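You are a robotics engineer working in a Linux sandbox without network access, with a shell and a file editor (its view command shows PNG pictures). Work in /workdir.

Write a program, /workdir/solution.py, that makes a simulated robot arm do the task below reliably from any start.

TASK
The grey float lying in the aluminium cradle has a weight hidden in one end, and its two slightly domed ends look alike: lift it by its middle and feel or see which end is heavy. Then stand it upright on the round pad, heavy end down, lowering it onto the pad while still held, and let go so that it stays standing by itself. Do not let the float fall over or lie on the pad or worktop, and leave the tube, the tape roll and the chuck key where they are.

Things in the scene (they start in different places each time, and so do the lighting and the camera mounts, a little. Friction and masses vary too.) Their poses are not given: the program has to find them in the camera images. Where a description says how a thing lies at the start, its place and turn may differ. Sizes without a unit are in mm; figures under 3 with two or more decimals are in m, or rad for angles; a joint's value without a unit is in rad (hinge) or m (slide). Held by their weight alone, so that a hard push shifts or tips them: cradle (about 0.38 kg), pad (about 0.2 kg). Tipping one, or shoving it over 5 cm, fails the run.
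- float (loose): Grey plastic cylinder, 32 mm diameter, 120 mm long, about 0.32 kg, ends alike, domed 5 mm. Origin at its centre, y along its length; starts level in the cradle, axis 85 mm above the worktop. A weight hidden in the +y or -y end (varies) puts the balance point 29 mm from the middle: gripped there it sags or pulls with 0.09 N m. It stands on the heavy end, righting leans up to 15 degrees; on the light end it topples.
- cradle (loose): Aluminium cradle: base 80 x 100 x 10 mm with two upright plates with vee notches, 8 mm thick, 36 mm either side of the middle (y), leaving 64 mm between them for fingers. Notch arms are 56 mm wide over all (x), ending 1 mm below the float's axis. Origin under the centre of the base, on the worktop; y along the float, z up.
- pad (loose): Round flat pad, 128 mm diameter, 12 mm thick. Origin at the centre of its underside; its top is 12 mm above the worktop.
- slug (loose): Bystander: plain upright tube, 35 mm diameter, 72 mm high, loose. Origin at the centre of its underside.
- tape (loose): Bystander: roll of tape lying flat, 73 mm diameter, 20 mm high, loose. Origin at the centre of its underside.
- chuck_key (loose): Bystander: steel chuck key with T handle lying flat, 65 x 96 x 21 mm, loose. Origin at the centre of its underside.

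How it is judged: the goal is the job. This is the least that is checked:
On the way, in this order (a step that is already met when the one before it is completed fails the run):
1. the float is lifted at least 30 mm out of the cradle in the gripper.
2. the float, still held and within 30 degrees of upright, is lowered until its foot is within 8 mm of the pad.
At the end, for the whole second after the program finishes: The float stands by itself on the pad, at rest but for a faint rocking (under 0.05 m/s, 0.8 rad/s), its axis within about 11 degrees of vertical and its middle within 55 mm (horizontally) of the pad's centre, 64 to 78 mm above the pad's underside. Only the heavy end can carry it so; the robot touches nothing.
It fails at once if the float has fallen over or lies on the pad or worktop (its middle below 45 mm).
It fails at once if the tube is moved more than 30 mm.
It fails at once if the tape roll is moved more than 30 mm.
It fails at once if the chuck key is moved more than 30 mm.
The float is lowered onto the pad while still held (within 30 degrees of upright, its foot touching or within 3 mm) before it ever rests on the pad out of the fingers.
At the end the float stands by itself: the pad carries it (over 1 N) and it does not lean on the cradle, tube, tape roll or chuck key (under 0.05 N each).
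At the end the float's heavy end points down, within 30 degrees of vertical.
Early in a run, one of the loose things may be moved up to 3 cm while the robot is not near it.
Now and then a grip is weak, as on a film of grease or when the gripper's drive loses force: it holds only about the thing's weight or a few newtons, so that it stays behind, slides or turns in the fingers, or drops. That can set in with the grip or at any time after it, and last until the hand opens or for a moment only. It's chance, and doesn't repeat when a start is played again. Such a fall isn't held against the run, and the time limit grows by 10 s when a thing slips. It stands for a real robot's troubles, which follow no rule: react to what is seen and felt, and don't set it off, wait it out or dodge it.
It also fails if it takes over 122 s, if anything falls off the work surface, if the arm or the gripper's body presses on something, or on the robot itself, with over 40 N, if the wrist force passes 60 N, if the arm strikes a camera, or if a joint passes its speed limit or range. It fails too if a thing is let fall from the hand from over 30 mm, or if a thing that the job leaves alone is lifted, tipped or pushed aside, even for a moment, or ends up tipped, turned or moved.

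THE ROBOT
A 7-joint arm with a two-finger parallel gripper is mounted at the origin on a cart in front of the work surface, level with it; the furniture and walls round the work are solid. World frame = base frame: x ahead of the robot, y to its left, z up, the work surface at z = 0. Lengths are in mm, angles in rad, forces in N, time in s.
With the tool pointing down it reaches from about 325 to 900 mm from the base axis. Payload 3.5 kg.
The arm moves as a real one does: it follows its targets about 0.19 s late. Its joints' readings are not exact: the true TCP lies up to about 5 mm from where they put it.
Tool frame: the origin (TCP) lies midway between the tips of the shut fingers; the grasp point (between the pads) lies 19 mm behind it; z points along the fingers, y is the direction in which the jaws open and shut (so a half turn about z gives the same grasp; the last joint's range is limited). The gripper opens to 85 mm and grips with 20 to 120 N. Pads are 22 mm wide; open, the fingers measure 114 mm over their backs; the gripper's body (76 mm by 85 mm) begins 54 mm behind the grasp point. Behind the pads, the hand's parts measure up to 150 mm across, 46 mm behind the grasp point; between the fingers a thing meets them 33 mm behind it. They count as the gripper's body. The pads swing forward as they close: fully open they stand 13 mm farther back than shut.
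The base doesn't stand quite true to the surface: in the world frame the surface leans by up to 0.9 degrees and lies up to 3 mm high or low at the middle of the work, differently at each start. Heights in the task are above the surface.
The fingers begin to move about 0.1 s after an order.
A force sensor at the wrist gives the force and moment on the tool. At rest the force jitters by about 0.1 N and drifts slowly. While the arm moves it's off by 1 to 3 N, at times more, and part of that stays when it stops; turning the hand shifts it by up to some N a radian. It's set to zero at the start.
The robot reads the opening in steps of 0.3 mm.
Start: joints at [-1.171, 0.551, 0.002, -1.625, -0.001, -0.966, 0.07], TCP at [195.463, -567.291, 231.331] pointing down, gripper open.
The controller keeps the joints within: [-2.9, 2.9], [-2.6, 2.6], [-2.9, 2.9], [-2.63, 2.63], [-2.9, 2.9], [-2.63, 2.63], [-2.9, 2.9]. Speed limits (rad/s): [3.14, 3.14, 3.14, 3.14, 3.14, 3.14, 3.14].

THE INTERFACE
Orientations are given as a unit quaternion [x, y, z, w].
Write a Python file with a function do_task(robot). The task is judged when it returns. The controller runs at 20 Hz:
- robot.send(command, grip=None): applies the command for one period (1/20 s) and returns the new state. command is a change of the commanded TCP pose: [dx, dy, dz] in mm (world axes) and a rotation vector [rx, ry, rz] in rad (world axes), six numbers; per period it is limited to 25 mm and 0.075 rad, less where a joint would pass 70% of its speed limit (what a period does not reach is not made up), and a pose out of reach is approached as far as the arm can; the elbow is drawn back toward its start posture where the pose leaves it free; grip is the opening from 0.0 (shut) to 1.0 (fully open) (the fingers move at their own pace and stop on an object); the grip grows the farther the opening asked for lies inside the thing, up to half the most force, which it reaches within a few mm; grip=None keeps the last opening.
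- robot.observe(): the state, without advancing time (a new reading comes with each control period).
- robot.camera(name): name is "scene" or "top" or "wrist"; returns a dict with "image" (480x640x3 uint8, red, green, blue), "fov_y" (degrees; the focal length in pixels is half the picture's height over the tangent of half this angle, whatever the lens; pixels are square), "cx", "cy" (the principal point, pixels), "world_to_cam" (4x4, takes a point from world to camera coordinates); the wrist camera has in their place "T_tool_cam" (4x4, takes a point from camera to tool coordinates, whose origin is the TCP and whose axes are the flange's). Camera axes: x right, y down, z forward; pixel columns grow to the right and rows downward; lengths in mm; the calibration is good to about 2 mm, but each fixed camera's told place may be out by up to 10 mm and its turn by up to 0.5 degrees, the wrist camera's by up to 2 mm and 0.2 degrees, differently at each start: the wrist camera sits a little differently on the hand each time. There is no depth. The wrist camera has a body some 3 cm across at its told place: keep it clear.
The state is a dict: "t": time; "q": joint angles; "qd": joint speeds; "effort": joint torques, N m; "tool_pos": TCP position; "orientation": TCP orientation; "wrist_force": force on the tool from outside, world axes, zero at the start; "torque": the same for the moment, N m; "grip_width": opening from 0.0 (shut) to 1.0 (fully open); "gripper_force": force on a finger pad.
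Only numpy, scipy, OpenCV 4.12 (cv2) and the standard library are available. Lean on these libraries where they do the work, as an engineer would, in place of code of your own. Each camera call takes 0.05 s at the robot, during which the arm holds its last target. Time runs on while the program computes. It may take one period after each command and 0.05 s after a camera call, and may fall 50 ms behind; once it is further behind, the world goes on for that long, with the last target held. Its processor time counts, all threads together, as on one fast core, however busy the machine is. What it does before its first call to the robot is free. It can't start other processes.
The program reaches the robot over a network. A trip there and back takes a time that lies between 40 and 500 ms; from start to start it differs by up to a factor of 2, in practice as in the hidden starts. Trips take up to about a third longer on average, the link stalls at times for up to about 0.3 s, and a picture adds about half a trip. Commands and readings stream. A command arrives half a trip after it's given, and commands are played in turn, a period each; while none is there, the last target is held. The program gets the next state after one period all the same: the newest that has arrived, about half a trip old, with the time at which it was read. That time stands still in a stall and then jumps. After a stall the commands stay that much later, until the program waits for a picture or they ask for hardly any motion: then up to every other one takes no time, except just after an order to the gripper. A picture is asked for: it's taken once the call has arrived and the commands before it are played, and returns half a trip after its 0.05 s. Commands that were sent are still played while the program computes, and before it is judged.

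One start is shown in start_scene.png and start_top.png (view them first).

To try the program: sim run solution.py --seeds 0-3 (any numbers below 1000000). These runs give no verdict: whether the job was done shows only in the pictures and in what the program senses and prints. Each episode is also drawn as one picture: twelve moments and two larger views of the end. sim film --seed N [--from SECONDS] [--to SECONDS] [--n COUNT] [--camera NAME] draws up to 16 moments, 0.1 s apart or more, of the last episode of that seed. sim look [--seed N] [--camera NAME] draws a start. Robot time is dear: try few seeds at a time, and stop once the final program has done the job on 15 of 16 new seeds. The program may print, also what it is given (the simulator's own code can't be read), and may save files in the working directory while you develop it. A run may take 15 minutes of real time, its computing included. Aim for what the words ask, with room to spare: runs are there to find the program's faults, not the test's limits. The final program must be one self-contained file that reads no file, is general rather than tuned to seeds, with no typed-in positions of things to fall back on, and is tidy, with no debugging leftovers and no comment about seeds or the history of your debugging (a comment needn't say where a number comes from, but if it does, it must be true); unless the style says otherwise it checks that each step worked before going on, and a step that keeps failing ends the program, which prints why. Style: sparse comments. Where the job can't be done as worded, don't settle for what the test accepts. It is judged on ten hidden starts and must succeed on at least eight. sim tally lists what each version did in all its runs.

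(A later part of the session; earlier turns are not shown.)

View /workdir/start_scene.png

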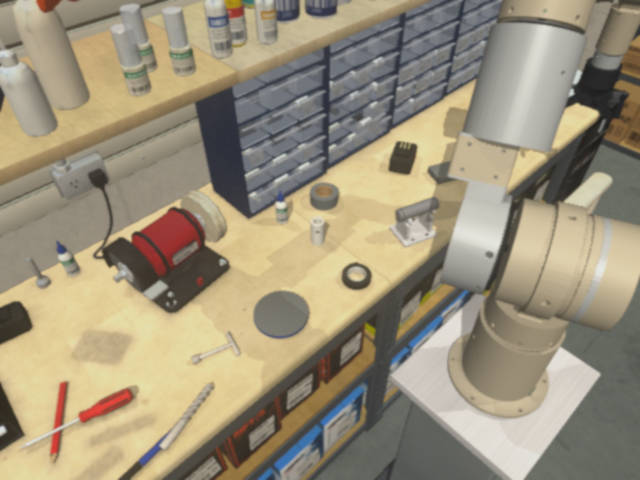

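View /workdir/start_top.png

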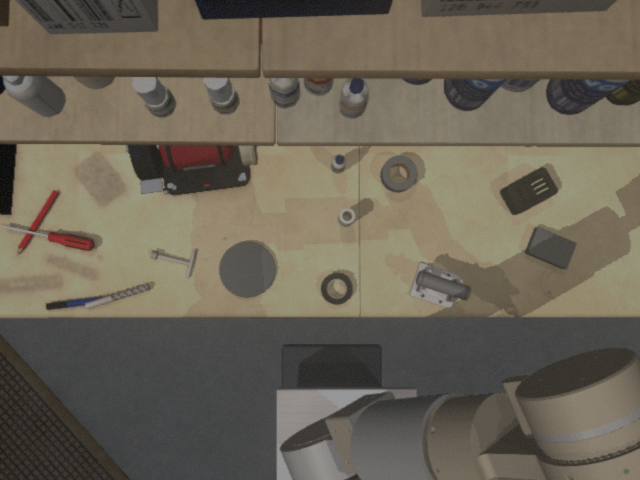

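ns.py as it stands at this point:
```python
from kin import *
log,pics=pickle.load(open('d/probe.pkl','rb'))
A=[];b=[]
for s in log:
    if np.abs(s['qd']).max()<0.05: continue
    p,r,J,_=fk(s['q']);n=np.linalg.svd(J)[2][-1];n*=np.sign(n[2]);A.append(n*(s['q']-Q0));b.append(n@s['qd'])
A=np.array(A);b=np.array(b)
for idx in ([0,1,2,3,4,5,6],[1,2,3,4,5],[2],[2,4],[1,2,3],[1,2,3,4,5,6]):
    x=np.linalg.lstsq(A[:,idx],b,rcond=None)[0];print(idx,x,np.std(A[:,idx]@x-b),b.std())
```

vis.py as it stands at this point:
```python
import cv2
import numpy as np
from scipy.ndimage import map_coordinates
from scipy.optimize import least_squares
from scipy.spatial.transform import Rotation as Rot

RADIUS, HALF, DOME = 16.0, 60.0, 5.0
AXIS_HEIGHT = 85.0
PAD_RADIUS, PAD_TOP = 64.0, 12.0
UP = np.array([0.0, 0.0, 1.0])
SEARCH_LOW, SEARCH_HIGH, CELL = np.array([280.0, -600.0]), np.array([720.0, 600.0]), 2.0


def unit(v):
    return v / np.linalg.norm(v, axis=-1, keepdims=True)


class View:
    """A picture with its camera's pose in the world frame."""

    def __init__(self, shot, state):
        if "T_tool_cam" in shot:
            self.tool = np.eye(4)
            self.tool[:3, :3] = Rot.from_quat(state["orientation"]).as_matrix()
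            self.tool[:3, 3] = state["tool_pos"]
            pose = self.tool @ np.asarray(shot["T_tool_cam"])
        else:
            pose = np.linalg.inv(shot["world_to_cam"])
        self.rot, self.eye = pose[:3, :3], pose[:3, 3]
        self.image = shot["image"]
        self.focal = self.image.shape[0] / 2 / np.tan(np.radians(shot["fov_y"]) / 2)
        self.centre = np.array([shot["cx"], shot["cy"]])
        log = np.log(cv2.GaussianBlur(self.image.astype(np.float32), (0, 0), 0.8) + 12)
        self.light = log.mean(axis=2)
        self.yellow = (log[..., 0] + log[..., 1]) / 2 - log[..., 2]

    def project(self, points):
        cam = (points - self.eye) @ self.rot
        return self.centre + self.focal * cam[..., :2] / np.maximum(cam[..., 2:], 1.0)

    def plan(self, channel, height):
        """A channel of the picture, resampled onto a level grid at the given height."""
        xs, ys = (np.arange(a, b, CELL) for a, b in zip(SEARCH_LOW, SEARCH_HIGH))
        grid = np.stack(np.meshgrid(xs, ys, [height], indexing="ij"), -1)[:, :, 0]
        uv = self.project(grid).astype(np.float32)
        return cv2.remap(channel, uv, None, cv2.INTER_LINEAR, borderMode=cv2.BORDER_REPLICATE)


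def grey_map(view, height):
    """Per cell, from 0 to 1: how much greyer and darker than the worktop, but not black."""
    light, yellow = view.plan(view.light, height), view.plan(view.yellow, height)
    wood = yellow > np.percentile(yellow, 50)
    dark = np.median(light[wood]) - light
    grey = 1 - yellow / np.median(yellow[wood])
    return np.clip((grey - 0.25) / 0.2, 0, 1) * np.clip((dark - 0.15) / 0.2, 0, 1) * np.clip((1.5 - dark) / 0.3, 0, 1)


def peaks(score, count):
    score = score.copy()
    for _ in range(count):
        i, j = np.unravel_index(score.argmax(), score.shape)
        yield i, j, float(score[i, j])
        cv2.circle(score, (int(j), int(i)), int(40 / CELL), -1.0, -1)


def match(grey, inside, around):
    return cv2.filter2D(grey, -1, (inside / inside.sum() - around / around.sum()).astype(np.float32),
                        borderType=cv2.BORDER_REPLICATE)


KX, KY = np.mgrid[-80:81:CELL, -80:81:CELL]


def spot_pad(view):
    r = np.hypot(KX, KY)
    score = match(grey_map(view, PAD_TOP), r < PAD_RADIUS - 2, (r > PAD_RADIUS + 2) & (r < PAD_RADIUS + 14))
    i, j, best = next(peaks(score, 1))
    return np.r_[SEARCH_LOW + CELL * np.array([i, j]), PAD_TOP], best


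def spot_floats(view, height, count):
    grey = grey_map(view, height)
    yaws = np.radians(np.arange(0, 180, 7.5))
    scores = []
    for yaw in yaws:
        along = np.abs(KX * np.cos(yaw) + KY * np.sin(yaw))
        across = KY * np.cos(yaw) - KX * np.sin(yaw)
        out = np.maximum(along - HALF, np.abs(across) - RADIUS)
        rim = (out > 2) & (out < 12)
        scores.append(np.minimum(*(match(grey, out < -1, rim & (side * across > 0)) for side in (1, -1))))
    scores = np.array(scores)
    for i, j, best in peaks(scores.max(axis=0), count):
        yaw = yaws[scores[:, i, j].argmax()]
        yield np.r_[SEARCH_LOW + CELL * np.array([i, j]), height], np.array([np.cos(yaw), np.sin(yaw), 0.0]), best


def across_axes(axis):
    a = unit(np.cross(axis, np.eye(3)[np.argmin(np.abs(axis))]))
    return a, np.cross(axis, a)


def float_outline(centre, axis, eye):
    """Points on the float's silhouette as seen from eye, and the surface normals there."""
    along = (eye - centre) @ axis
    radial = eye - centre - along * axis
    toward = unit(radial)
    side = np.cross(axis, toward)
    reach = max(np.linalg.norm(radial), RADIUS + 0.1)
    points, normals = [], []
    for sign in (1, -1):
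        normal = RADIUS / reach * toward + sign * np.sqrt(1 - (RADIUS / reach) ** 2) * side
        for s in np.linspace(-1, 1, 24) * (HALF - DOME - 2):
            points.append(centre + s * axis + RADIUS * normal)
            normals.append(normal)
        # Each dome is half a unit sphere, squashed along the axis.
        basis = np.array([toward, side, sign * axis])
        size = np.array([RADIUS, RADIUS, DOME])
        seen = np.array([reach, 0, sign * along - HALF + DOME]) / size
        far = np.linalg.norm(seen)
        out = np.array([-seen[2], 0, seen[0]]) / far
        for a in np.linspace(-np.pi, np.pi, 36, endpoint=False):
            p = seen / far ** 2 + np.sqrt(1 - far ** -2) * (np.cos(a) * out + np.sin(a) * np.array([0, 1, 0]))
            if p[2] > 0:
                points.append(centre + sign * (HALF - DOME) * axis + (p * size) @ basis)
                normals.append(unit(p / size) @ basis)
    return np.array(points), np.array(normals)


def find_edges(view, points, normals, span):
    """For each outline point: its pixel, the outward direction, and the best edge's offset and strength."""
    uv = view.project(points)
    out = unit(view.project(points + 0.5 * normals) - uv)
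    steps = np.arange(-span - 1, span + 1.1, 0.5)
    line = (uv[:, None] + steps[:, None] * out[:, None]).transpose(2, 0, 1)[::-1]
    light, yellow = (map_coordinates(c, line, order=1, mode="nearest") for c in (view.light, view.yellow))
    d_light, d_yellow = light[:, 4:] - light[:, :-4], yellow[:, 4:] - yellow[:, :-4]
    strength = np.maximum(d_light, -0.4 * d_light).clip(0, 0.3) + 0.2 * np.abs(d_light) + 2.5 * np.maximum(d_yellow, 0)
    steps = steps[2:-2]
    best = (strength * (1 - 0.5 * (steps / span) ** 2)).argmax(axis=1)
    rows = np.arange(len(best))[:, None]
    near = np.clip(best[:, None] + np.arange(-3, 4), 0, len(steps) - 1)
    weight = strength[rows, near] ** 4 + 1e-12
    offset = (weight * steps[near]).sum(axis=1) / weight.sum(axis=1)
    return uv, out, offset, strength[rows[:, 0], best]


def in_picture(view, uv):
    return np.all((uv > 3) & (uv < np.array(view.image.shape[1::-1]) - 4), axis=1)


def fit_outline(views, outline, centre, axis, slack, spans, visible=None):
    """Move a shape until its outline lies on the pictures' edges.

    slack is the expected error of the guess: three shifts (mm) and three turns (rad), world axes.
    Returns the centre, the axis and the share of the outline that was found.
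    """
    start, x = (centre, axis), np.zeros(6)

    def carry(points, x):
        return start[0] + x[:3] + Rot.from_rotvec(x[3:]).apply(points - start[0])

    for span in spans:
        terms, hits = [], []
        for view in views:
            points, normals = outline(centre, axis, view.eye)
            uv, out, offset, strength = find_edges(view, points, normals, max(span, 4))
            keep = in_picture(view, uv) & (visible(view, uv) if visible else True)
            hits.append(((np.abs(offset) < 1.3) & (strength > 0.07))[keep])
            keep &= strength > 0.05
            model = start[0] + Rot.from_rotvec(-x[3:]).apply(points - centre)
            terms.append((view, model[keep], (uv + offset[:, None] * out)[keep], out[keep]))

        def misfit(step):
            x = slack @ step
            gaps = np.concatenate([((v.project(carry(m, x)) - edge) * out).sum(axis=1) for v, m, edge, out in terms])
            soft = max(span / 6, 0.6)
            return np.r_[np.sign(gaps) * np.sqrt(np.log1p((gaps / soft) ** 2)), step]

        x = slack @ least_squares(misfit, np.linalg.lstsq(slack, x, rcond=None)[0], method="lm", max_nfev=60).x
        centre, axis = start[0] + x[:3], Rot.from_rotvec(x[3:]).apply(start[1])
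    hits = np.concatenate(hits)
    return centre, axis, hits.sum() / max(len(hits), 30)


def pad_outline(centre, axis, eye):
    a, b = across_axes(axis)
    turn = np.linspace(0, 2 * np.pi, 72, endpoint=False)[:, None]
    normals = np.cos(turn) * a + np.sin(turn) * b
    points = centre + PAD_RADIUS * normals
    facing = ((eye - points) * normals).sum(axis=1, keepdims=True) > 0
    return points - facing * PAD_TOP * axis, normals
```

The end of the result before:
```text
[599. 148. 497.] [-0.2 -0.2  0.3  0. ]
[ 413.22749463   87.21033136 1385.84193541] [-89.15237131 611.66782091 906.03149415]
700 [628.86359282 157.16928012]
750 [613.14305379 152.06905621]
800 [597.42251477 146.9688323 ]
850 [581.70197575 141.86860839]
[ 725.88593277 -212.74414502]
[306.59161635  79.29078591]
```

```bash
cd /workdir; python3 - <<'E'
s=open('vis.py').read()
s=s.replace("""    weight = strength[rows, near] ** 4 + 1e-12
""","""    linear = np.exp(light)
    weight = (np.abs(linear[:, 4:] - linear[:, :-4])[rows, near] * strength[rows, near]) ** 2 + 1e-12
""")
s=s.replace("(visible(view, uv) if visible else True)","view.shows(points)").replace(", visible=None","").replace("in_picture(view, uv) & ","")
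a=s.index("def in_picture");b=s.index("def fit_outline");s=s[:a]+s[b:]
s=s.replace('''    def plan(self''','''    def shows(self, points):
        """Which points lie in the picture, clear of the hand."""
        uv = self.project(points)
        shown = np.all((uv > 3) & (uv < np.array(self.image.shape[1::-1]) - 4), axis=1)
        if self.tool is not None:
            eye, local = ((p - self.tool[:3, 3]) @ self.tool[:3, :3] for p in (self.eye, points))
            rays = eye + np.linspace(0.2, 1, 30)[:, None, None] * (local - eye)
            x, y, z = np.abs(rays[..., 0]), np.abs(rays[..., 1]) - self.opening / 2, rays[..., 2]
            hidden = (x < 42) & (z < -68) | (x < 22) & (z < -35) | (x < 15) & (y > -4) & (y < 25) & (z < 2)
            shown &= ~hidden.any(axis=0)
        return shown

    def plan(self''')
s=s.replace('''        if "T_tool_cam" in shot:
''','''        self.tool, self.opening = None, state["grip_width"] * FULL_OPENING
        if "T_tool_cam" in shot:
''').replace("UP = np","FULL_OPENING = 85.0\nUP = np")
open('vis.py','w').write(s)
E
cat > arm.py <<'E'


# A hand pose is [x, y, z, heading, roll, tilt]: the grip point, the heading of the camera's side of
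# the hand, a roll about that heading, and a tilt that dips the camera's side.
GRIP_POINT = np.array([0.0, 0.0, -17.0])
JOINT_AXES = np.array([[0, 0, 1], [0, 1, 0], [0, 0, 1], [0, -1, 0], [0, 0, 1], [0, -1, 0], [0, 0, 1.0]])
LINKS = np.array([[0, 0, 343.9], [0, 117.3, 0], [0, -94.3, 526.5], [0, 0, 0], [0, -64.3, 392.1], [0, 0, 0], [0, 0, 337.9]])
JOINT_LIMITS = np.array([2.9, 2.6, 2.9, 2.63, 2.9, 2.63, 2.9])
SHELF_FRONT, SHELF_BOTTOM = 600.0, 470.0
PERIOD = 0.05


def rotation(pose):
    return Rot.from_euler("ZXY", [pose[3], pose[4] + np.pi, -pose[5]])


def tcp(pose):
    return pose[:3] - rotation(pose).apply(GRIP_POINT)


def shifted(pose, shift):
    return pose + np.r_[shift, 0, 0, 0]


def backed_off(pose, distance):
    return shifted(pose, rotation(pose).apply([0, 0, -distance]))


def kinematics(q):
    """Joint origins and the TCP, the tool's rotation matrix, and the Jacobian (metres)."""
    frame, origins, axes = np.eye(3), [np.zeros(3)], []
    for axis, link, angle in zip(JOINT_AXES, LINKS, q):
        axes.append(frame @ axis)
        frame = frame @ cv2.Rodrigues(axis * angle)[0]
        origins.append(origins[-1] + frame @ link)
    origins, axes = np.array(origins), np.array(axes)
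    return origins, frame * [-1, -1, 1], np.c_[np.cross(axes, origins[-1] - origins[:-1]) / 1000, axes].T


class Arm:
    def __init__(self, robot):
        self.robot = robot
        self.state = robot.observe()
        self.rest_q = np.array(self.state["q"])
        turn = Rot.from_quat(self.state["orientation"])
        heading, roll, tilt = (turn * Rot.from_euler("X", np.pi)).as_euler("ZXY")
        self.pose = np.r_[self.state["tool_pos"] + turn.apply(GRIP_POINT), heading, roll, tilt]
        self.home = self.pose.copy()
        self.trip = 0.5

    def step(self, command=(0,) * 6, grip=None):
        self.state = self.robot.send(list(command), grip)
        return self.state

    def rehearse(self, poses):
        """Model the controller along a path: the least room left (rad, or its like), and the joints' rate."""
        q, last, room, rate = np.array(self.state["q"]), self.pose, np.inf, 0.0
        for pose in poses:
            count = 4 + int(max(np.abs(pose - last)[3:].max() / 0.2, np.linalg.norm((pose - last)[:3]) / 60))
            for between in np.linspace(last, pose, count + 1)[1:]:
                before, place, turn = q, tcp(between), rotation(between).as_matrix()
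                for _ in range(2):
                    origins, frame, jacobian = kinematics(q)
                    error = np.r_[(place - origins[-1]) / 1000, cv2.Rodrigues(turn @ frame.T)[0].ravel()]
                    pull = 0.1 * np.r_[0, (self.rest_q - q)[1:6], 0]
                    q = q + pull + jacobian.T @ np.linalg.solve(jacobian @ jacobian.T + 1e-5 * np.eye(6),
                                                                error - jacobian @ pull)
                forearm_end = origins[4] + LINKS[4, 2] * jacobian[3:, 4]
                x, _, z = np.r_[np.linspace(origins[4], forearm_end, 8), origins[5:6]].T
                shelf = np.hypot((SHELF_FRONT - x).clip(0), (SHELF_BOTTOM - z).clip(0)).min()
                room = min(room, (JOINT_LIMITS - np.abs(q)).min(), (shelf - 65) / 150,
                           (np.hypot(*origins[5, :2]) - 280) / 200)
                rate = max(rate, np.abs(q - before).max() * count)
            last = pose
        return room, rate

    def choose(self, paths, penalties):
        """The path that leaves the arm most room."""
        rooms = np.array([self.rehearse(path)[0] for path in paths])
        best = np.argmax(np.minimum(rooms, 0.35) - penalties)
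        if rooms[best] < 0:
            raise Trouble("the arm has no room for the next move")
        return paths[best]

    def go(self, pose):
        self.step(np.r_[tcp(pose) - tcp(self.pose), (rotation(pose) * rotation(self.pose).inv()).as_rotvec()])
        self.pose = pose

    def move(self, pose, speed=220.0, watch=None):
        start, change = self.pose, pose - self.pose
        turn = np.linalg.norm(change[3:])
        duration = max(np.linalg.norm(change[:3]) / speed, turn / 0.85, 0.3)
        if turn > 0.1:
            duration = max(duration, self.rehearse([pose])[1] / 1.2)
        count = int(np.ceil(duration / PERIOD)) + 4
        for u in np.arange(1, count + 1) / count:
            self.go(start + change * u * u * (3 - 2 * u))
            if watch:
                watch()

    def settle(self):
        """Wait until the commands sent have been played and the readings show the arm at rest."""
        due = self.state["t"] + self.trip + 0.3
        while self.state["t"] < due or (np.abs(self.state["qd"]).max() > 0.02 and self.state["t"] < due + 1.5):
            self.step()

    def trim(self):
        """Take out the difference between the pose wanted and the pose read."""
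        self.settle()
        error = np.r_[tcp(self.pose) - self.state["tool_pos"],
                      (rotation(self.pose) * Rot.from_quat(self.state["orientation"]).inv()).as_rotvec()]
        size = max(np.linalg.norm(error[:3]), np.linalg.norm(error[3:]) * 150)
        count = 3 + int(size / 3)
        for _ in range(count):
            self.step(error / count)
        return size

    def grip(self, opening):
        """Order an opening and wait for the fingers to stop."""
        due = self.step(grip=opening)["t"] + self.trip + 0.35
        widths = []
        while self.state["t"] < due + 3:
            last = self.state["t"]
            if self.step()["t"] > last:
                widths.append(self.state["grip_width"])
            if self.state["t"] > due and len(widths) > 4 and np.ptp(widths[-4:]) < 0.005:
                break
        return self.state["grip_width"] * FULL_OPENING

    def feel(self, count=10):
        """The wrist's force and moment, averaged."""
        return np.mean([np.r_[s["wrist_force"], s["torque"]] for s in (self.step() for _ in range(count))], axis=0)

    def look(self, name):
        asked = self.state["t"]
        shot = self.robot.camera(name)
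        self.state = self.robot.observe()
        self.trip = np.clip(min(self.trip, (self.state["t"] - asked) / 1.3), 0.1, 0.6)
        return View(shot, self.state)
E
cat > job.py <<'E'


SLANT = np.radians(30)
OPEN, SHUT = 0.85, 0.0
LIFT = 45.0


class Trouble(Exception):
    """A step did not work."""


def heading_of(axis):
    return np.arctan2(axis[1], axis[0])


def windings(heading):
    """The equivalents of a heading that the last joint might reach."""
    return [h for h in heading + 2 * np.pi * np.arange(-2, 3) if abs(h) < 3.9]


class Job:
    def __init__(self, robot):
        self.arm = Arm(robot)
        self.held = None

    def say(self, *text):
        print(f"[{self.arm.state['t']:5.1f} s]", *text)

    def survey(self):
        top = self.arm.look("top")
        self.pad, score = spot_pad(top)
        fits = []
        for c, a, score in spot_floats(top, AXIS_HEIGHT, 5):
            c, a, found = fit_outline([top], float_outline, c, a, np.diag([8, 8, 1, .01, .01, .2]), (6, 4, 4, 4))
            fits.append((found + score, c, a))
        self.say(self.pad, [round(f[0], 2) for f in fits])
        return max(fits, key=lambda f: f[0])[1:]

    def sight(self, centre, axis, doubt):
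        view = self.arm.look("wrist")
        slack = np.diag([doubt, doubt, min(doubt, 6), .01, .01, doubt / 100])
        spans = (30, 20, 12, 8, 4, 4) if doubt > 5 else (12, 8, 4, 4)
        starts = [(0, 0)] + [(x, y) for x in (-1.5, 0, 1.5) for y in (-1.5, 0, 1.5) if x or y]
        best = (centre, axis, 0)
        for start in starts:
            fit = fit_outline([view], float_outline, centre + doubt * np.r_[start, 0], axis, slack, spans)
            best = max(best, fit, key=lambda f: f[2])
            if best[2] > 0.85:
                break
        self.say("sight", *best)
        if best[2] < 0.55:
            raise Trouble("the wrist camera does not find the float")
        return best[:2]

    def grasp(self, centre, axis, path):
        arm = self.arm
        pose = path[-1].copy()
        for way in path[:-1]:
            arm.move(way)
        arm.trim()
        arm.settle()
        for doubt, gap in ((15, 0),):
            centre, axis = self.sight(centre, axis, doubt)
            pose[:3] = centre
            pose[3] += np.angle(np.exp(1j * (heading_of(axis) - pose[3])))
        arm.step(grip=OPEN)
        arm.move(backed_off(pose, 40), 100)
        arm.move(pose, 60)
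        self.say("trim", arm.trim())
        arm.settle()
        centre, axis = self.sight(centre, axis, 3)
        self.empty = arm.feel()
        width = arm.grip(SHUT)
        self.say("width", width, arm.state["gripper_force"], arm.feel(4) - self.empty)
        turn = Rot.from_quat(arm.state["orientation"]).inv()
        self.held = turn.apply(centre - arm.state["tool_pos"]), turn.apply(axis)
        self.say("held", *self.held)
        return centre, axis

    def check_hold(self):
        view = self.arm.look("wrist")
        frame, origin = view.tool[:3, :3], view.tool[:3, 3]
        slack = np.kron(np.eye(2), frame) @ np.diag([4, 2, 3, .005, .1, .01])
        centre, axis, found = fit_outline([view], float_outline, origin + frame @ self.held[0], frame @ self.held[1], slack, (20, 12, 8, 4, 4))
        c, a = (centre - origin) @ frame, axis @ frame
        self.say("in hand", c, np.degrees(np.arctan2(a[2], a[0])), found, self.arm.state["gripper_force"])
        return view

    def touch_down(self, reach):
        arm = self.arm
        free = arm.feel()
        for _ in range(int(reach / 0.12)):
            arm.go(shifted(arm.pose, -0.12 * UP))
            if arm.state["wrist_force"][2] - free[2] > 3.5:
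                break
        arm.settle()
        self.say("touch", arm.pose[2], arm.feel(4) - free)

    def run(self):
        arm = self.arm
        centre, axis = self.survey()
        options = [(s, h) for s in (1, -1) for h in windings(heading_of(s * axis))]
        paths = [[np.r_[centre + 85 * UP, h, 0, 0], np.r_[centre, h, 0, 0]] for s, h in options]
        path = arm.choose(paths, [0.05 * abs(h - arm.pose[3]) for s, h in options])
        axis = rotation(path[-1]).apply([1, 0, 0])
        centre, axis = self.grasp(centre, axis, path)
        seat = arm.pose
        self.check_hold()
        arm.move(shifted(seat, LIFT * UP), 50)
        arm.settle()
        load = arm.feel() - self.empty
        moment = load[3:] @ np.cross(UP, axis)
        self.say("load", load, moment)
        self.check_hold()
        arm.move(shifted(seat, 3 * UP), 50)
        arm.settle()
        self.touch_down(7)
        arm.grip(OPEN)
        arm.move(shifted(seat, 80 * UP), 120)
        axis = axis * np.sign(moment)

        options = [np.r_[centre, h, r, -SLANT] for h in windings(heading_of(axis)) for r in np.radians([-24, -12, 0, 12, 24])]
        path = arm.choose([[backed_off(p, 80), p] for p in options], [0.25 * abs(p[4]) for p in options])
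        self.say(path[-1])
        centre, axis = self.grasp(centre, axis, path)
        seat = arm.pose
        self.check_hold()
        arm.move(shifted(seat, LIFT * UP), 50)
        arm.settle()
        load = arm.feel() - self.empty
        self.say("load", load, load[3:] @ np.cross(UP, axis))
        self.check_hold()
        self.pad, score = spot_pad(arm.look("top"))
        self.say(self.pad, score)
        out = np.sign(self.pad[1] - centre[1])
        turns = np.radians([-20, 0, 20])
        paths = [[shifted(seat, 85 * UP), np.r_[self.pad + (HALF + 60) * UP, out * (np.pi / 2 + t), 0, np.pi / 2 - SLANT]] for t in turns]
        path = arm.choose(paths, 0.2 * np.abs(turns))
        for way in path:
            arm.move(way)
        self.say("trim", arm.trim())
        arm.settle()
        view = self.check_hold()
        self.say(fit_outline([view], pad_outline, self.pad, UP, np.diag([15, 15, 6, .001, .001, .001]), (40, 30, 20, 12, 8, 4, 4)))
        arm.move(shifted(arm.pose, -45 * UP), 60)
        arm.settle()
        view = self.check_hold()
        self.say(fit_outline([view], pad_outline, self.pad, UP, np.diag([15, 15, 6, .001, .001, .001]), (40, 30, 20, 12, 8, 4, 4)))
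        self.touch_down(30)
        self.check_hold()
        arm.grip(OPEN)
        arm.move(backed_off(arm.pose, 80), 60)
        arm.settle()
        self.sight(np.r_[path[-1][:2], 72], -UP, 5)


def do_task(robot):
    Job(robot).run()
E
cat > hook.py <<'E'


_do = do_task
def do_task(robot):
    import pickle, os, traceback
    np.set_printoptions(precision=3, suppress=True, linewidth=170)
    class Spy:
        log, pics = [], []
        def send(s, c, grip=None):
            st = robot.send(c, grip); s.log.append(dict(st, cmd=c, grip=grip)); return st
        def observe(s): return robot.observe()
        def camera(s, n):
            c = robot.camera(n); s.pics.append((n, c, robot.observe())); return c
    spy = Spy()
    try: _do(spy)
    except Exception: print(traceback.format_exc())
    finally:
        tag = '%.0f' % (spy.pics[0][1]['cx'] * 1000)
        print('log', tag); pickle.dump((spy.log, spy.pics), open(f'd/{tag}.pkl', 'wb'))
E
cat > sheet.py <<'E'
import sys,pickle,cv2,numpy as np
log,pics=pickle.load(open(f'd/{sys.argv[1]}.pkl','rb'));ims=[]
for i,(n,c,s) in enumerate(pics):
    im=cv2.resize(c['image'][...,::-1],(480,360),interpolation=cv2.INTER_AREA);cv2.putText(im,f"{i} {s['t']:.1f}",(5,20),0,.7,(0,0,255),2);ims.append(im)
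if len(sys.argv)>2: ims=ims[int(sys.argv[2]):int(sys.argv[3])]
while len(ims)%4: ims.append(ims[0]*0)
cv2.imwrite('m1.png',np.vstack([np.hstack(ims[i:i+4]) for i in range(0,len(ims),4)]))
E
cat vis.py arm.py job.py hook.py > dev.py; sim run dev.py --seeds 1
```

```text
seed 1: ran (67.53 s, 0.62 s of it while the program computed)
  peaks (forces smoothed over 0.04 s; joint_speed as a share of its limit): {'wrist_N': 22.12, 'joint_speed': 0.42}
  printed:
    [  0.5 s] [432. 270.  12.] [np.float64(1.58), np.float64(0.78), np.float64(0.71), np.float64(0.87), np.float64(0.89)]
    [  5.5 s] sight [ 398.37  -260.541   83.901] [ 0.283 -0.959 -0.003] 1.0
    [  8.2 s] trim 1.055442779251073
    [  9.6 s] sight [ 397.705 -260.724   84.47 ] [ 0.285 -0.959 -0.003] 0.9411764705882353
    [ 11.3 s] width 30.0983606557377 59.307798743247986 [-0.898 -0.567  3.874 -0.123  0.191 -0.021]
    [ 11.3 s] held [ -0.055   0.338 -17.971] [ 1.    -0.002  0.003]
    [ 12.1 s] in hand [  0.014  -1.502 -17.812] -0.12513707658403295 0.9142857142857143 59.478541016578674
    [ 14.4 s] load [ 0.004  0.013 -3.58   0.104  0.038 -0.003] 0.1107293191700113
    [ 15.2 s] in hand [  0.077  -1.543 -18.194] 0.7219374444236437 0.9117647058823529 59.44348633289337
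    [ 20.4 s] touch 82.34074627565504 [-3.275  3.381 24.649  0.539  0.585  0.018]
    [ 22.4 s] [ 397.705 -260.724   84.47    -1.282    0.      -0.524]
    [ 27.4 s] sight [ 400.308 -261.014   83.8  ] [ 0.278 -0.961 -0.005] 0.9387755102040817
    [ 31.2 s] trim 0.07302933932720664
    [ 32.7 s] sight [ 400.013 -260.909   84.324] [ 0.277 -0.961 -0.009] 1.0
    [ 34.6 s] width 30.377049180327862 59.09317374229431 [-1.33   0.133  3.129 -0.251  0.142 -0.14 ]
    [ 34.6 s] held [  0.034  -0.058 -17.476] [0.862 0.    0.507]
    [ 35.4 s] in hand [  1.18   -1.35  -18.798] 32.66222289146372 0.9705882352941176 59.32894706726074
    [ 37.8 s] load [ 0.054 -0.049 -3.422  0.396  0.128 -0.006] 0.4160825171846517
    [ 38.6 s] in hand [  0.595  -1.653 -17.172] 31.639578416260072 1.0 59.398149847984314
    [ 39.4 s] [456. 260.  12.] 0.8418892025947571
    [ 46.6 s] trim 0.08319393280920107
    [ 49.7 s] in hand [  0.555  -1.528 -16.562] 31.031891750844874 1.0 59.52303171157837
    [ 49.7 s] (array([462.261, 244.667,   9.561]), array([0., 0., 1.]), np.float64(1.0))
    [ 52.2 s] in hand [ -6.48   -1.511 -15.206] 23.823815969100348 1.0 59.52248275279999
    [ 52.2 s] (array([463.552, 241.145,   7.599]), array([ 0., -0.,  1.]), np.float64(0.2777777777777778))
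    [ 61.2 s] touch 69.11999999999932 [-1.509  1.814 11.972 -1.566 -0.448 -0.127]
    [ 61.9 s] in hand [ -6.8    -1.514 -14.683] 21.695207610494943 1.0 60.19273102283478
    [ 65.9 s] sight [455.182 262.105  75.845] [-0.016 -0.005 -1.   ] 0.9574468085106383
    log 318224
seed 1 drawn, picture: /workdir/pics/film_2_1.png
1 run
```

```bash
cd /workdir; python3 sheet.py 318224; cat > pl.py <<'E'
import sys,pickle,numpy as np
np.set_printoptions(precision=2,suppress=True,linewidth=170)
log,pics=pickle.load(open(f'd/{sys.argv[1]}.pkl','rb'));a,b=map(float,sys.argv[2:4]);k=int(sys.argv[4]) if len(sys.argv)>4 else 1
for s in [s for s in log if a<=s['t']<=b][::k]: print('%.2f'%s['t'],s['tool_pos'],s['wrist_force'],s['torque'],'%.1f %.1f'%(s['grip_width']*85,s['gripper_force']),'%.2f'%s['cmd'][2],s['grip'] if s['grip'] is not None else '')
E
python3 pl.py 318224 17.5 21 2; echo; python3 pl.py 318224 46 53.5 5; echo; python3 pl.py 318224 58.5 63 2
```

View /workdir/m1.png

View /workdir/pics/film_2_1.png

```text
17.51 [ 398.46 -260.5    69.37] [ 0.13  0.13 -3.44] [ 0.1   0.02 -0.  ] 30.1 59.4 0.00 
17.61 [ 398.44 -260.46   69.31] [-0.04  0.17 -3.24] [ 0.11  0.04 -0.02] 30.1 59.4 0.00 
17.71 [ 398.42 -260.42   69.26] [ 0.11  0.14 -3.32] [0.12 0.02 0.01] 30.1 59.4 -0.12 
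17.81 [ 398.41 -260.39   69.22] [ 0.13  0.12 -3.17] [ 0.11  0.02 -0.  ] 30.1 59.4 -0.12 
17.91 [ 398.4  -260.37   69.2 ] [ 0.21  0.15 -3.15] [0.12 0.02 0.  ] 30.1 59.4 -0.12 
18.01 [ 398.33 -260.44   69.21] [ 0.14  0.24 -3.29] [0.11 0.03 0.02] 30.1 59.4 -0.12 
18.11 [ 398.14 -260.61   69.23] [ 0.17  0.16 -3.24] [ 0.12  0.04 -0.  ] 30.1 59.4 -0.12 
18.20 [ 398.16 -260.53   69.24] [ 0.2   0.17 -3.19] [ 0.1   0.03 -0.01] 30.1 59.4 -0.12 
18.30 [ 398.12 -260.46   69.15] [ 0.19  0.2  -3.22] [ 0.11  0.03 -0.  ] 30.1 59.4 -0.12 
18.38 [ 398.08 -260.4    69.01] [ 0.16  0.05 -3.06] [0.11 0.04 0.  ] 30.1 59.4 -0.12 
18.48 [ 398.15 -260.43   68.8 ] [ 0.1   0.04 -3.12] [ 0.09  0.03 -0.01] 30.1 59.4 -0.12 
18.59 [ 398.19 -260.46   68.59] [ 0.05  0.17 -3.28] [0.12 0.03 0.  ] 30.1 59.4 -0.12 
18.72 [ 398.23 -260.49   68.33] [ 0.16  0.07 -3.19] [ 0.11  0.02 -0.03] 30.1 59.4 -0.12 
18.82 [ 398.29 -260.51   68.09] [ 0.08 -0.02 -3.22] [ 0.12  0.01 -0.01] 30.1 59.4 -0.12 
18.91 [ 398.3  -260.53   67.81] [ 0.2  -0.07 -3.34] [0.12 0.02 0.01] 30.1 59.4 -0.12 
19.01 [ 398.36 -260.54   67.56] [ 0.11 -0.05 -3.16] [0.11 0.01 0.  ] 30.1 59.4 -0.12 
19.10 [ 398.37 -260.56   67.36] [ 0.1   0.13 -3.15] [ 0.08  0.05 -0.01] 30.1 59.4 -0.12 
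19.18 [ 398.33 -260.59   67.25] [-0.23 -0.1  -2.75] [ 0.11  0.09 -0.01] 30.1 59.5 -0.12 
19.19 [ 398.33 -260.59   67.23] [-0.18 -0.05 -2.73] [ 0.08  0.08 -0.01] 30.1 59.5 -0.12 
19.29 [ 398.28 -260.63   67.05] [-0.52 -0.06 -2.22] [ 0.04  0.14 -0.03] 30.1 59.5 -0.12 
19.50 [ 398.3  -260.72   66.61] [-1.46  0.61  2.94] [0.14 0.28 0.03] 30.1 60.0 -0.12 
19.59 [ 398.41 -260.78   66.49] [-1.47  0.86  5.39] [0.2  0.29 0.04] 30.1 60.2 0.00 
19.71 [ 398.4  -260.8    66.42] [-1.97  1.65  9.78] [0.31 0.36 0.03] 30.1 60.7 0.00 
19.81 [ 398.41 -260.81   66.38] [-2.23  2.03 12.76] [0.42 0.45 0.03] 30.1 61.0 0.00 
19.92 [ 398.41 -260.83   66.34] [-2.56  2.68 15.92] [0.49 0.49 0.02] 30.1 61.3 0.00 
19.99 [ 398.42 -260.82   66.31] [-2.77  3.01 17.98] [0.58 0.53 0.01] 30.1 61.5 0.00 
20.09 [ 398.43 -260.84   66.28] [-2.89  3.41 20.  ] [0.63 0.58 0.02] 30.1 61.7 0.00 
20.21 [ 398.41 -260.83   66.26] [-3.09  3.46 20.99] [0.66 0.62 0.02] 30.1 61.8 0.00 
20.31 [ 398.43 -260.84   66.27] [-3.17  3.49 21.28] [0.65 0.61 0.02] 30.1 61.8 0.00 
20.39 [ 398.43 -260.83   66.26] [-3.1   3.42 21.54] [0.65 0.61 0.02] 30.1 61.8 0.00 
20.48 [ 398.43 -260.83   66.25] [-3.22  3.42 21.45] [0.65 0.62 0.01] 30.1 61.8 0.00 
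20.57 [ 398.42 -260.85   66.26] [-3.03  3.56 21.37] [0.69 0.58 0.03] 30.1 61.8 0.00 
20.65 [ 398.43 -260.84   66.26] [-2.92  3.73 21.43] [0.7  0.56 0.02] 30.1 61.8 0.00 
20.71 [ 398.43 -260.83   66.26] [-2.77  3.77 21.51] [0.72 0.56 0.03] 30.1 61.8 0.00 
20.81 [ 398.42 -260.84   66.26] [-2.79  3.75 21.74] [0.73 0.55 0.03] 30.1 61.9 0.00 
20.95 [ 398.42 -260.84   66.27] [-2.75  3.73 21.66] [0.73 0.53 0.03] 30.1 61.9 0.00 

46.02 [460.98 246.2  123.42] [-1.6   2.41 -5.01] [ 1.22  0.46 -0.01] 30.4 59.5 0.00 
46.23 [460.98 246.2  123.43] [-1.6   2.42 -4.91] [1.19 0.47 0.  ] 30.4 59.5 0.00 
46.54 [460.99 246.2  123.44] [-1.63  2.35 -5.01] [1.19 0.45 0.  ] 30.4 59.5 0.00 
46.72 [461.   246.21 123.45] [-1.62  2.23 -4.97] [ 1.2   0.44 -0.01] 30.4 59.5 0.00 
47.00 [460.99 246.19 123.45] [-1.54  2.39 -4.83] [ 1.19  0.45 -0.01] 30.4 59.5 0.00 
47.29 [461.01 246.19 123.48] [-1.62  2.28 -4.83] [1.21 0.46 0.  ] 30.4 59.5 0.00 
47.50 [461.05 246.16 123.52] [-1.57  2.26 -4.82] [ 1.19  0.46 -0.01] 30.4 59.5 0.00 
47.70 [461.05 246.16 123.53] [-1.62  2.39 -4.97] [1.2  0.45 0.  ] 30.4 59.5 0.00 
47.99 [461.05 246.15 123.53] [-1.53  2.26 -5.02] [ 1.19  0.47 -0.  ] 30.4 59.5 0.00 
48.25 [461.05 246.17 123.53] [-1.64  2.29 -4.89] [1.19 0.46 0.01] 30.4 59.5 0.00 
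48.51 [461.06 246.15 123.54] [-1.54  2.28 -4.92] [ 1.19  0.46 -0.01] 30.4 59.5 0.00 
48.79 [461.06 246.15 123.54] [-1.53  2.25 -4.81] [1.2  0.44 0.01] 30.4 59.5 0.00 
49.92 [461.1  246.13 123.59] [-1.62  2.21 -4.83] [ 1.19  0.45 -0.01] 30.4 59.5 -2.13 
50.11 [461.09 246.14 123.57] [-1.55  2.31 -4.86] [ 1.2   0.46 -0.01] 30.4 59.5 -3.51 
50.41 [461.15 246.2  122.67] [-1.52  2.15 -4.36] [1.19 0.43 0.  ] 30.4 59.5 -2.92 
50.66 [461.11 246.29 113.42] [-1.49  2.54 -4.53] [1.17 0.44 0.  ] 30.4 59.5 -0.36 
50.86 [461.05 246.18 100.38] [-1.49  2.62 -4.82] [ 1.21  0.45 -0.  ] 30.4 59.5 0.00 
51.07 [461.02 246.11  87.27] [-1.51  2.64 -4.99] [ 1.22  0.46 -0.01] 30.4 59.5 0.00 
51.42 [461.16 246.22  79.15] [-1.41  2.51 -4.81] [ 1.19  0.45 -0.  ] 30.4 59.5 0.00 
52.51 [461.09 246.13  78.58] [-1.8   2.43 -4.82] [1.2  0.45 0.01] 30.4 59.5 0.00 
52.70 [461.08 246.14  78.57] [-1.63  2.47 -4.76] [1.19 0.45 0.02] 30.4 59.5 0.00 
52.95 [461.09 246.11  78.61] [-1.51  2.39 -4.86] [ 1.19  0.45 -0.  ] 30.4 59.5 -0.12 
53.27 [461.07 246.16  78.55] [-1.64  2.46 -4.72] [1.2  0.47 0.  ] 30.4 59.5 -0.12 
53.44 [461.07 246.15  78.53] [-1.71  2.49 -4.78] [ 1.2   0.43 -0.01] 30.4 59.5 -0.12 

58.52 [461.07 246.14  66.51] [-1.58  2.56 -4.71] [1.2  0.46 0.  ] 30.4 59.5 -0.12 
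58.62 [461.09 246.14  66.37] [-1.55  2.57 -4.71] [1.21 0.44 0.  ] 30.4 59.5 -0.12 
58.73 [461.1  246.16  66.09] [-1.43  2.49 -4.71] [1.21 0.44 0.  ] 30.4 59.5 -0.12 
58.83 [461.06 246.14  65.78] [-1.49  2.59 -4.85] [1.19 0.46 0.  ] 30.4 59.5 -0.12 
58.94 [461.08 246.14  65.5 ] [-1.42  2.73 -4.67] [ 1.2   0.45 -0.01] 30.4 59.5 -0.12 
59.03 [461.08 246.14  65.28] [-1.53  2.43 -4.82] [1.2  0.46 0.01] 30.4 59.5 -0.12 
59.13 [461.08 246.14  65.04] [-1.47  2.53 -4.78] [ 1.21  0.46 -0.  ] 30.4 59.5 -0.12 
59.15 [461.09 246.12  65.01] [-1.47  2.61 -4.8 ] [1.21 0.46 0.01] 30.4 59.5 -0.12 
59.33 [461.1  246.16  64.61] [-1.62  2.5  -4.69] [1.2  0.45 0.01] 30.4 59.5 -0.12 
59.43 [461.07 246.15  64.27] [-1.47  2.53 -4.88] [ 1.2   0.46 -0.  ] 30.4 59.5 -0.12 
59.52 [461.07 246.14  64.05] [-1.49  2.59 -4.79] [ 1.21  0.45 -0.  ] 30.4 59.5 -0.12 
59.62 [461.07 246.14  63.87] [-1.48  2.66 -4.75] [1.2  0.45 0.  ] 30.4 59.5 -0.12 
59.74 [461.09 246.15  63.63] [-1.51  2.67 -4.82] [ 1.19  0.46 -0.01] 30.4 59.5 -0.12 
59.83 [461.09 246.16  63.38] [-1.56  2.58 -4.87] [ 1.19  0.46 -0.01] 30.4 59.5 -0.12 
59.88 [461.12 246.11  63.3 ] [-1.4   2.65 -4.28] [1.13 0.42 0.01] 30.4 59.6 -0.12 
59.98 [461.16 246.01  63.23] [-1.76  2.64 -3.27] [ 1.    0.39 -0.01] 30.4 59.6 -0.12 
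60.13 [461.19 245.98  63.17] [-1.99  2.84 -2.17] [ 0.84  0.36 -0.03] 30.4 59.7 -0.12 
60.26 [461.21 245.93  63.12] [-2.14  3.27 -0.61] [ 0.66  0.3  -0.05] 30.4 59.8 -0.12 
60.33 [461.24 245.9   63.09] [-2.29  3.24  0.36] [ 0.51  0.27 -0.06] 30.4 59.8 0.00 
60.42 [461.28 245.83  63.05] [-2.71  3.55  2.39] [ 0.25  0.2  -0.09] 30.4 59.9 0.00 
60.52 [461.37 245.7   63.01] [-2.7   3.66  4.53] [-0.03  0.11 -0.12] 30.4 60.0 0.00 
60.62 [461.43 245.63  62.98] [-2.91  3.93  5.06] [-0.13  0.06 -0.1 ] 30.4 60.1 0.00 
60.77 [461.52 245.53  62.97] [-3.06  4.06  6.34] [-0.27  0.03 -0.12] 30.4 60.1 0.00 
60.83 [461.55 245.47  62.95] [-3.19  4.28  7.2 ] [-0.32  0.03 -0.14] 30.4 60.2 0.00 
60.93 [461.56 245.45  62.96] [-3.36  4.42  7.25] [-0.37  0.03 -0.16] 30.4 60.2 0.00 
61.06 [461.61 245.43  62.95] [-3.29  4.13  7.18] [-0.35  0.02 -0.14] 30.4 60.2 0.00 
61.15 [461.6  245.42  62.97] [-3.13  4.24  7.16] [-0.38 -0.   -0.11] 30.4 60.2 0.00 
62.02 [461.59 245.42  62.96] [-3.24  4.17  7.16] [-0.38  0.02 -0.14] 30.4 60.2 0.00 0.85
62.12 [461.59 245.43  62.96] [-3.11  4.14  7.27] [-0.38  0.01 -0.15] 30.4 60.2 0.00 
62.22 [461.58 245.41  62.96] [-3.28  4.16  7.25] [-0.38  0.   -0.14] 30.4 60.2 0.00 
62.29 [461.58 245.41  62.97] [-3.21  4.26  7.28] [-0.38  0.01 -0.14] 30.4 60.2 0.00 
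62.37 [461.59 245.41  62.96] [-3.21  4.25  7.25] [-0.37  0.01 -0.13] 30.4 60.2 0.00 
62.50 [461.59 245.41  62.96] [-3.25  4.13  7.25] [-0.38  0.01 -0.13] 30.4 60.2 0.00 
62.61 [461.23 246.02  60.35] [-1.65  2.06 -1.88] [ 0.69  0.25 -0.01] 44.9 0.0 0.00 
62.68 [461.43 246.31  60.4 ] [-1.1   2.72 -1.45] [0.71 0.25 0.04] 55.7 0.0 0.00 
62.83 [461.34 246.13  60.4 ] [-1.53  2.42 -1.54] [ 0.68  0.27 -0.01] 72.2 0.0 0.00 
62.92 [461.3  246.08  60.33] [-1.48  2.26 -1.55] [0.69 0.27 0.01] 72.2 0.0 0.00
```

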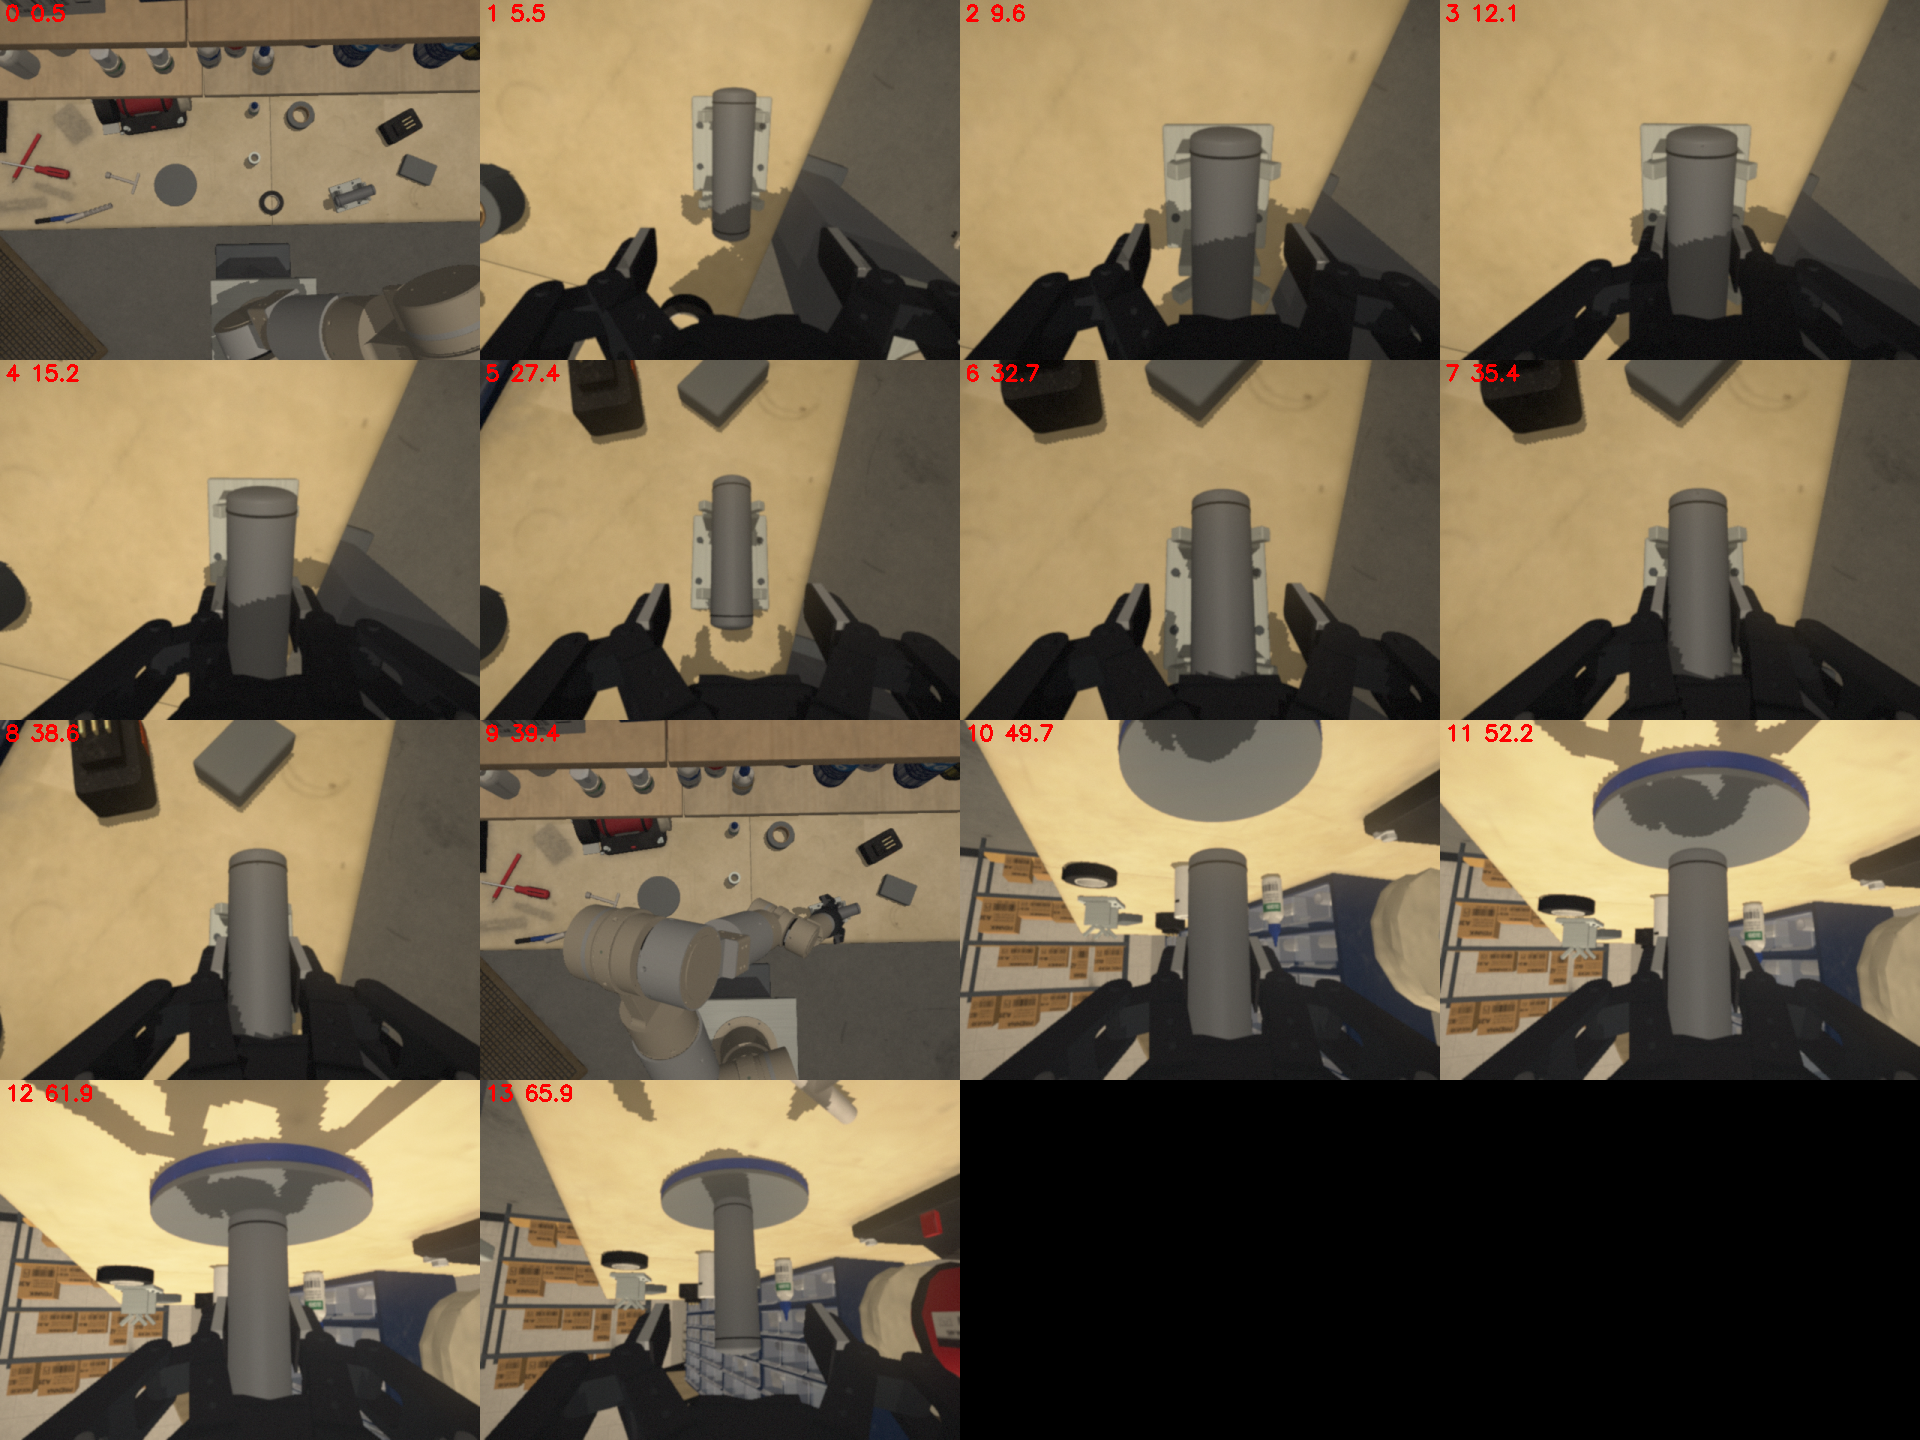

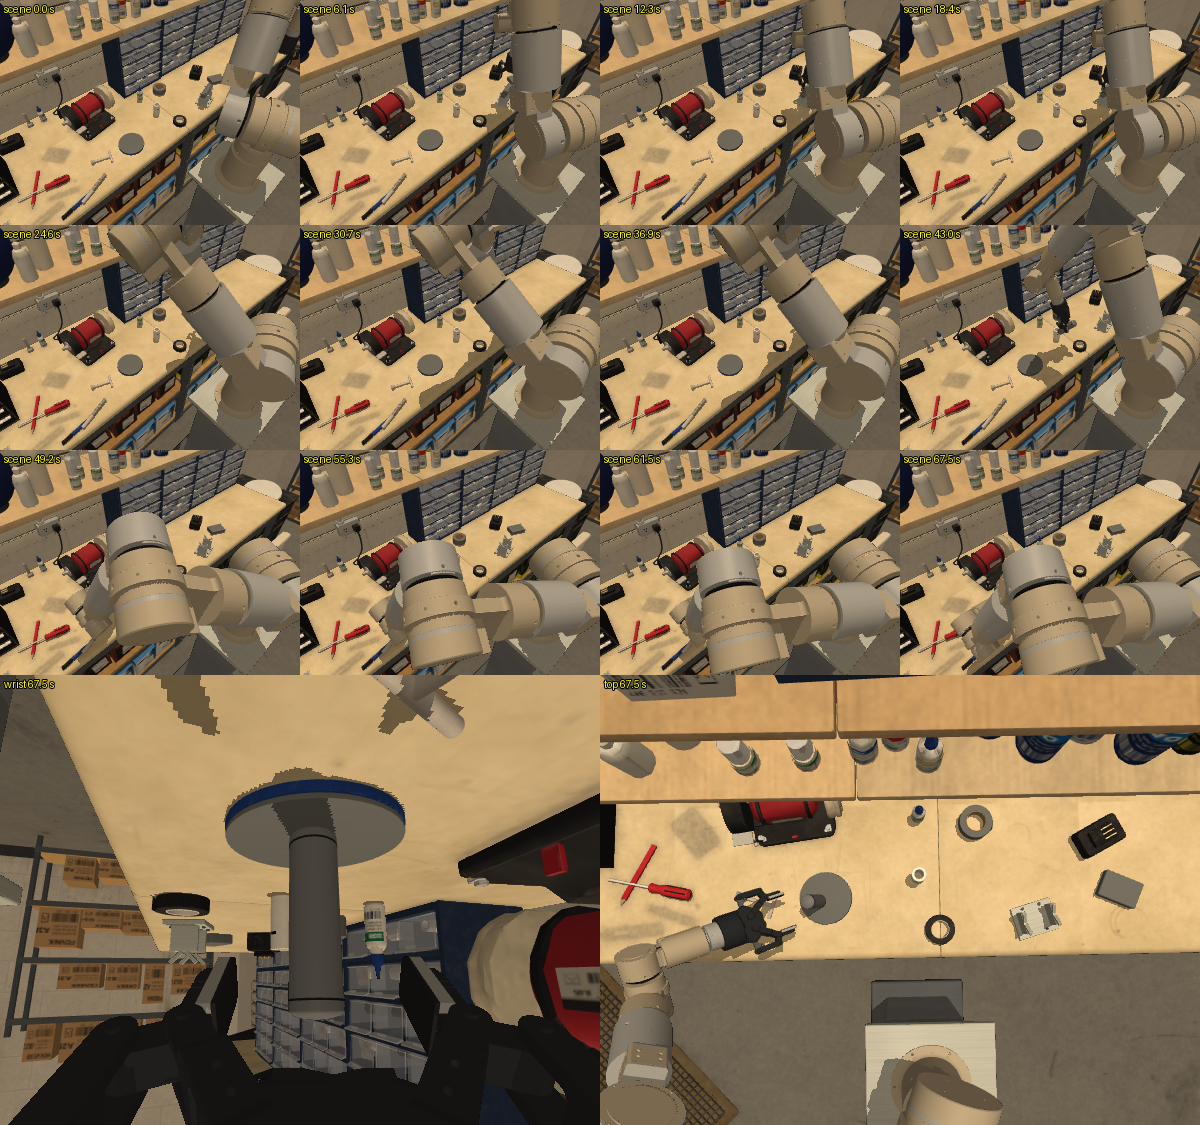

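```bash
cd /workdir; sed -i 's#d/probe.pkl#d/318224.pkl#' ns.py; python3 ns.py; cat > t4.py <<'E'
exec(open('vis.py').read()+open('arm.py').read())
import pickle
np.set_printoptions(precision=2,suppress=True,linewidth=170)
log,pics=pickle.load(open('d/318224.pkl','rb'));V=[View(c,s) for n,c,s in pics]
for n,c,s in pics: print(round(s['t'],1),s['q'],kinematics(s['q'])[0][[3,5]].round().ravel())
print(np.abs([s['q'] for s in log]).max(0))
for k,c,a in ((1,[398.37,-260.541,83.901],[0.283,-0.959,-0.003]),(5,[400.308,-261.014,83.8],[0.278,-0.961,-0.005]),(2,[397.705,-260.724,84.47],[0.285,-0.959,-0.003]),(6,[400.013,-260.909,84.324],[0.277,-0.961,-0.009])):
    c=np.array(c);a=np.array(a);s=np.arange(-56,56,.1);uv=V[k].project(c+16*UP+s[:,None]*a);l=map_coordinates(V[k].light,uv.T[::-1],order=1)
    print(k,s[l[:150].argmin()],s[-150:][l[-150:].argmin()],np.ptp(l[-100:]))
E
python3 t4.py
```

```text
[0, 1, 2, 3, 4, 5, 6] [ 0.02 -0.4  -0.63 -0.49 -0.48 -0.48 -0.01] 0.009282683451995954 0.08092881623658389
[1, 2, 3, 4, 5] [-0.35 -0.64 -0.57 -0.5  -0.5 ] 0.009356322565008474 0.08092881623658389
[2] [-0.3] 0.06993783621652588 0.08092881623658389
[2, 4] [-0.56 -0.39] 0.05148595427689775 0.08092881623658389
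[1, 2, 3] [ 1.55 -1.15 -0.75] 0.035831415326753546 0.08092881623658389
[1, 2, 3, 4, 5, 6] [-0.35 -0.64 -0.57 -0.51 -0.5  -0.  ] 0.00935597538631313 0.08092881623658389
0.5 [-1.17  0.56  0.   -1.63  0.   -0.97  0.07] [ 130. -249.  790.  196. -568.  562.]
5.5 [-0.4   0.5  -0.1  -2.04  0.08 -0.61  0.72] [ 233.  -72.  811.  391. -244.  490.]
9.6 [-0.44  0.67 -0.08 -2.05  0.12 -0.43  0.67] [ 301. -114.  761.  398. -261.  404.]
12.1 [-0.43  0.67 -0.09 -2.04  0.13 -0.43  0.67] [ 302. -114.  761.  398. -261.  404.]
15.2 [-0.42  0.59 -0.1  -2.02  0.11 -0.53  0.68] [ 270.  -94.  787.  398. -260.  449.]
27.4 [ 0.39  0.83 -0.69 -2.24  0.2  -0.    1.01] [304. 174. 744. 341. -69. 432.]
32.7 [ 0.19  0.94 -0.55 -2.21  0.32  0.15  0.86] [ 383.  112.  692.  356. -107.  362.]
35.4 [ 0.19  0.94 -0.54 -2.21  0.33  0.15  0.85] [ 383.  111.  693.  356. -107.  362.]
38.6 [ 0.24  0.87 -0.63 -2.19  0.29  0.04  0.86] [ 345.  128.  727.  356. -107.  407.]
39.4 [ 0.24  0.87 -0.63 -2.19  0.29  0.04  0.86] [ 345.  128.  727.  356. -107.  407.]
49.7 [ 1.16  1.07 -0.25 -1.68 -0.63 -1.2  -0.48] [156. 423. 619. 361. 521. 292.]
52.2 [ 1.17  1.15 -0.27 -1.66 -0.6  -1.14 -0.46] [158. 444. 581. 361. 521. 247.]
61.9 [ 1.19  1.2  -0.31 -1.64 -0.57 -1.11 -0.48] [152. 456. 562. 361. 521. 231.]
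65.9 [ 1.24  1.15 -0.26 -1.53 -0.52 -1.29 -0.51] [128. 454. 581. 337. 586. 270.]
[1.24 1.2  0.69 2.26 0.82 1.36 1.09]
1 -50.19999999999992 49.8000000000015 0.32608318
5 -49.69999999999991 49.500000000001506 0.29479122
2 -56.0 49.500000000001506 0.5923104
6 -56.0 49.8000000000015 0.436594
```

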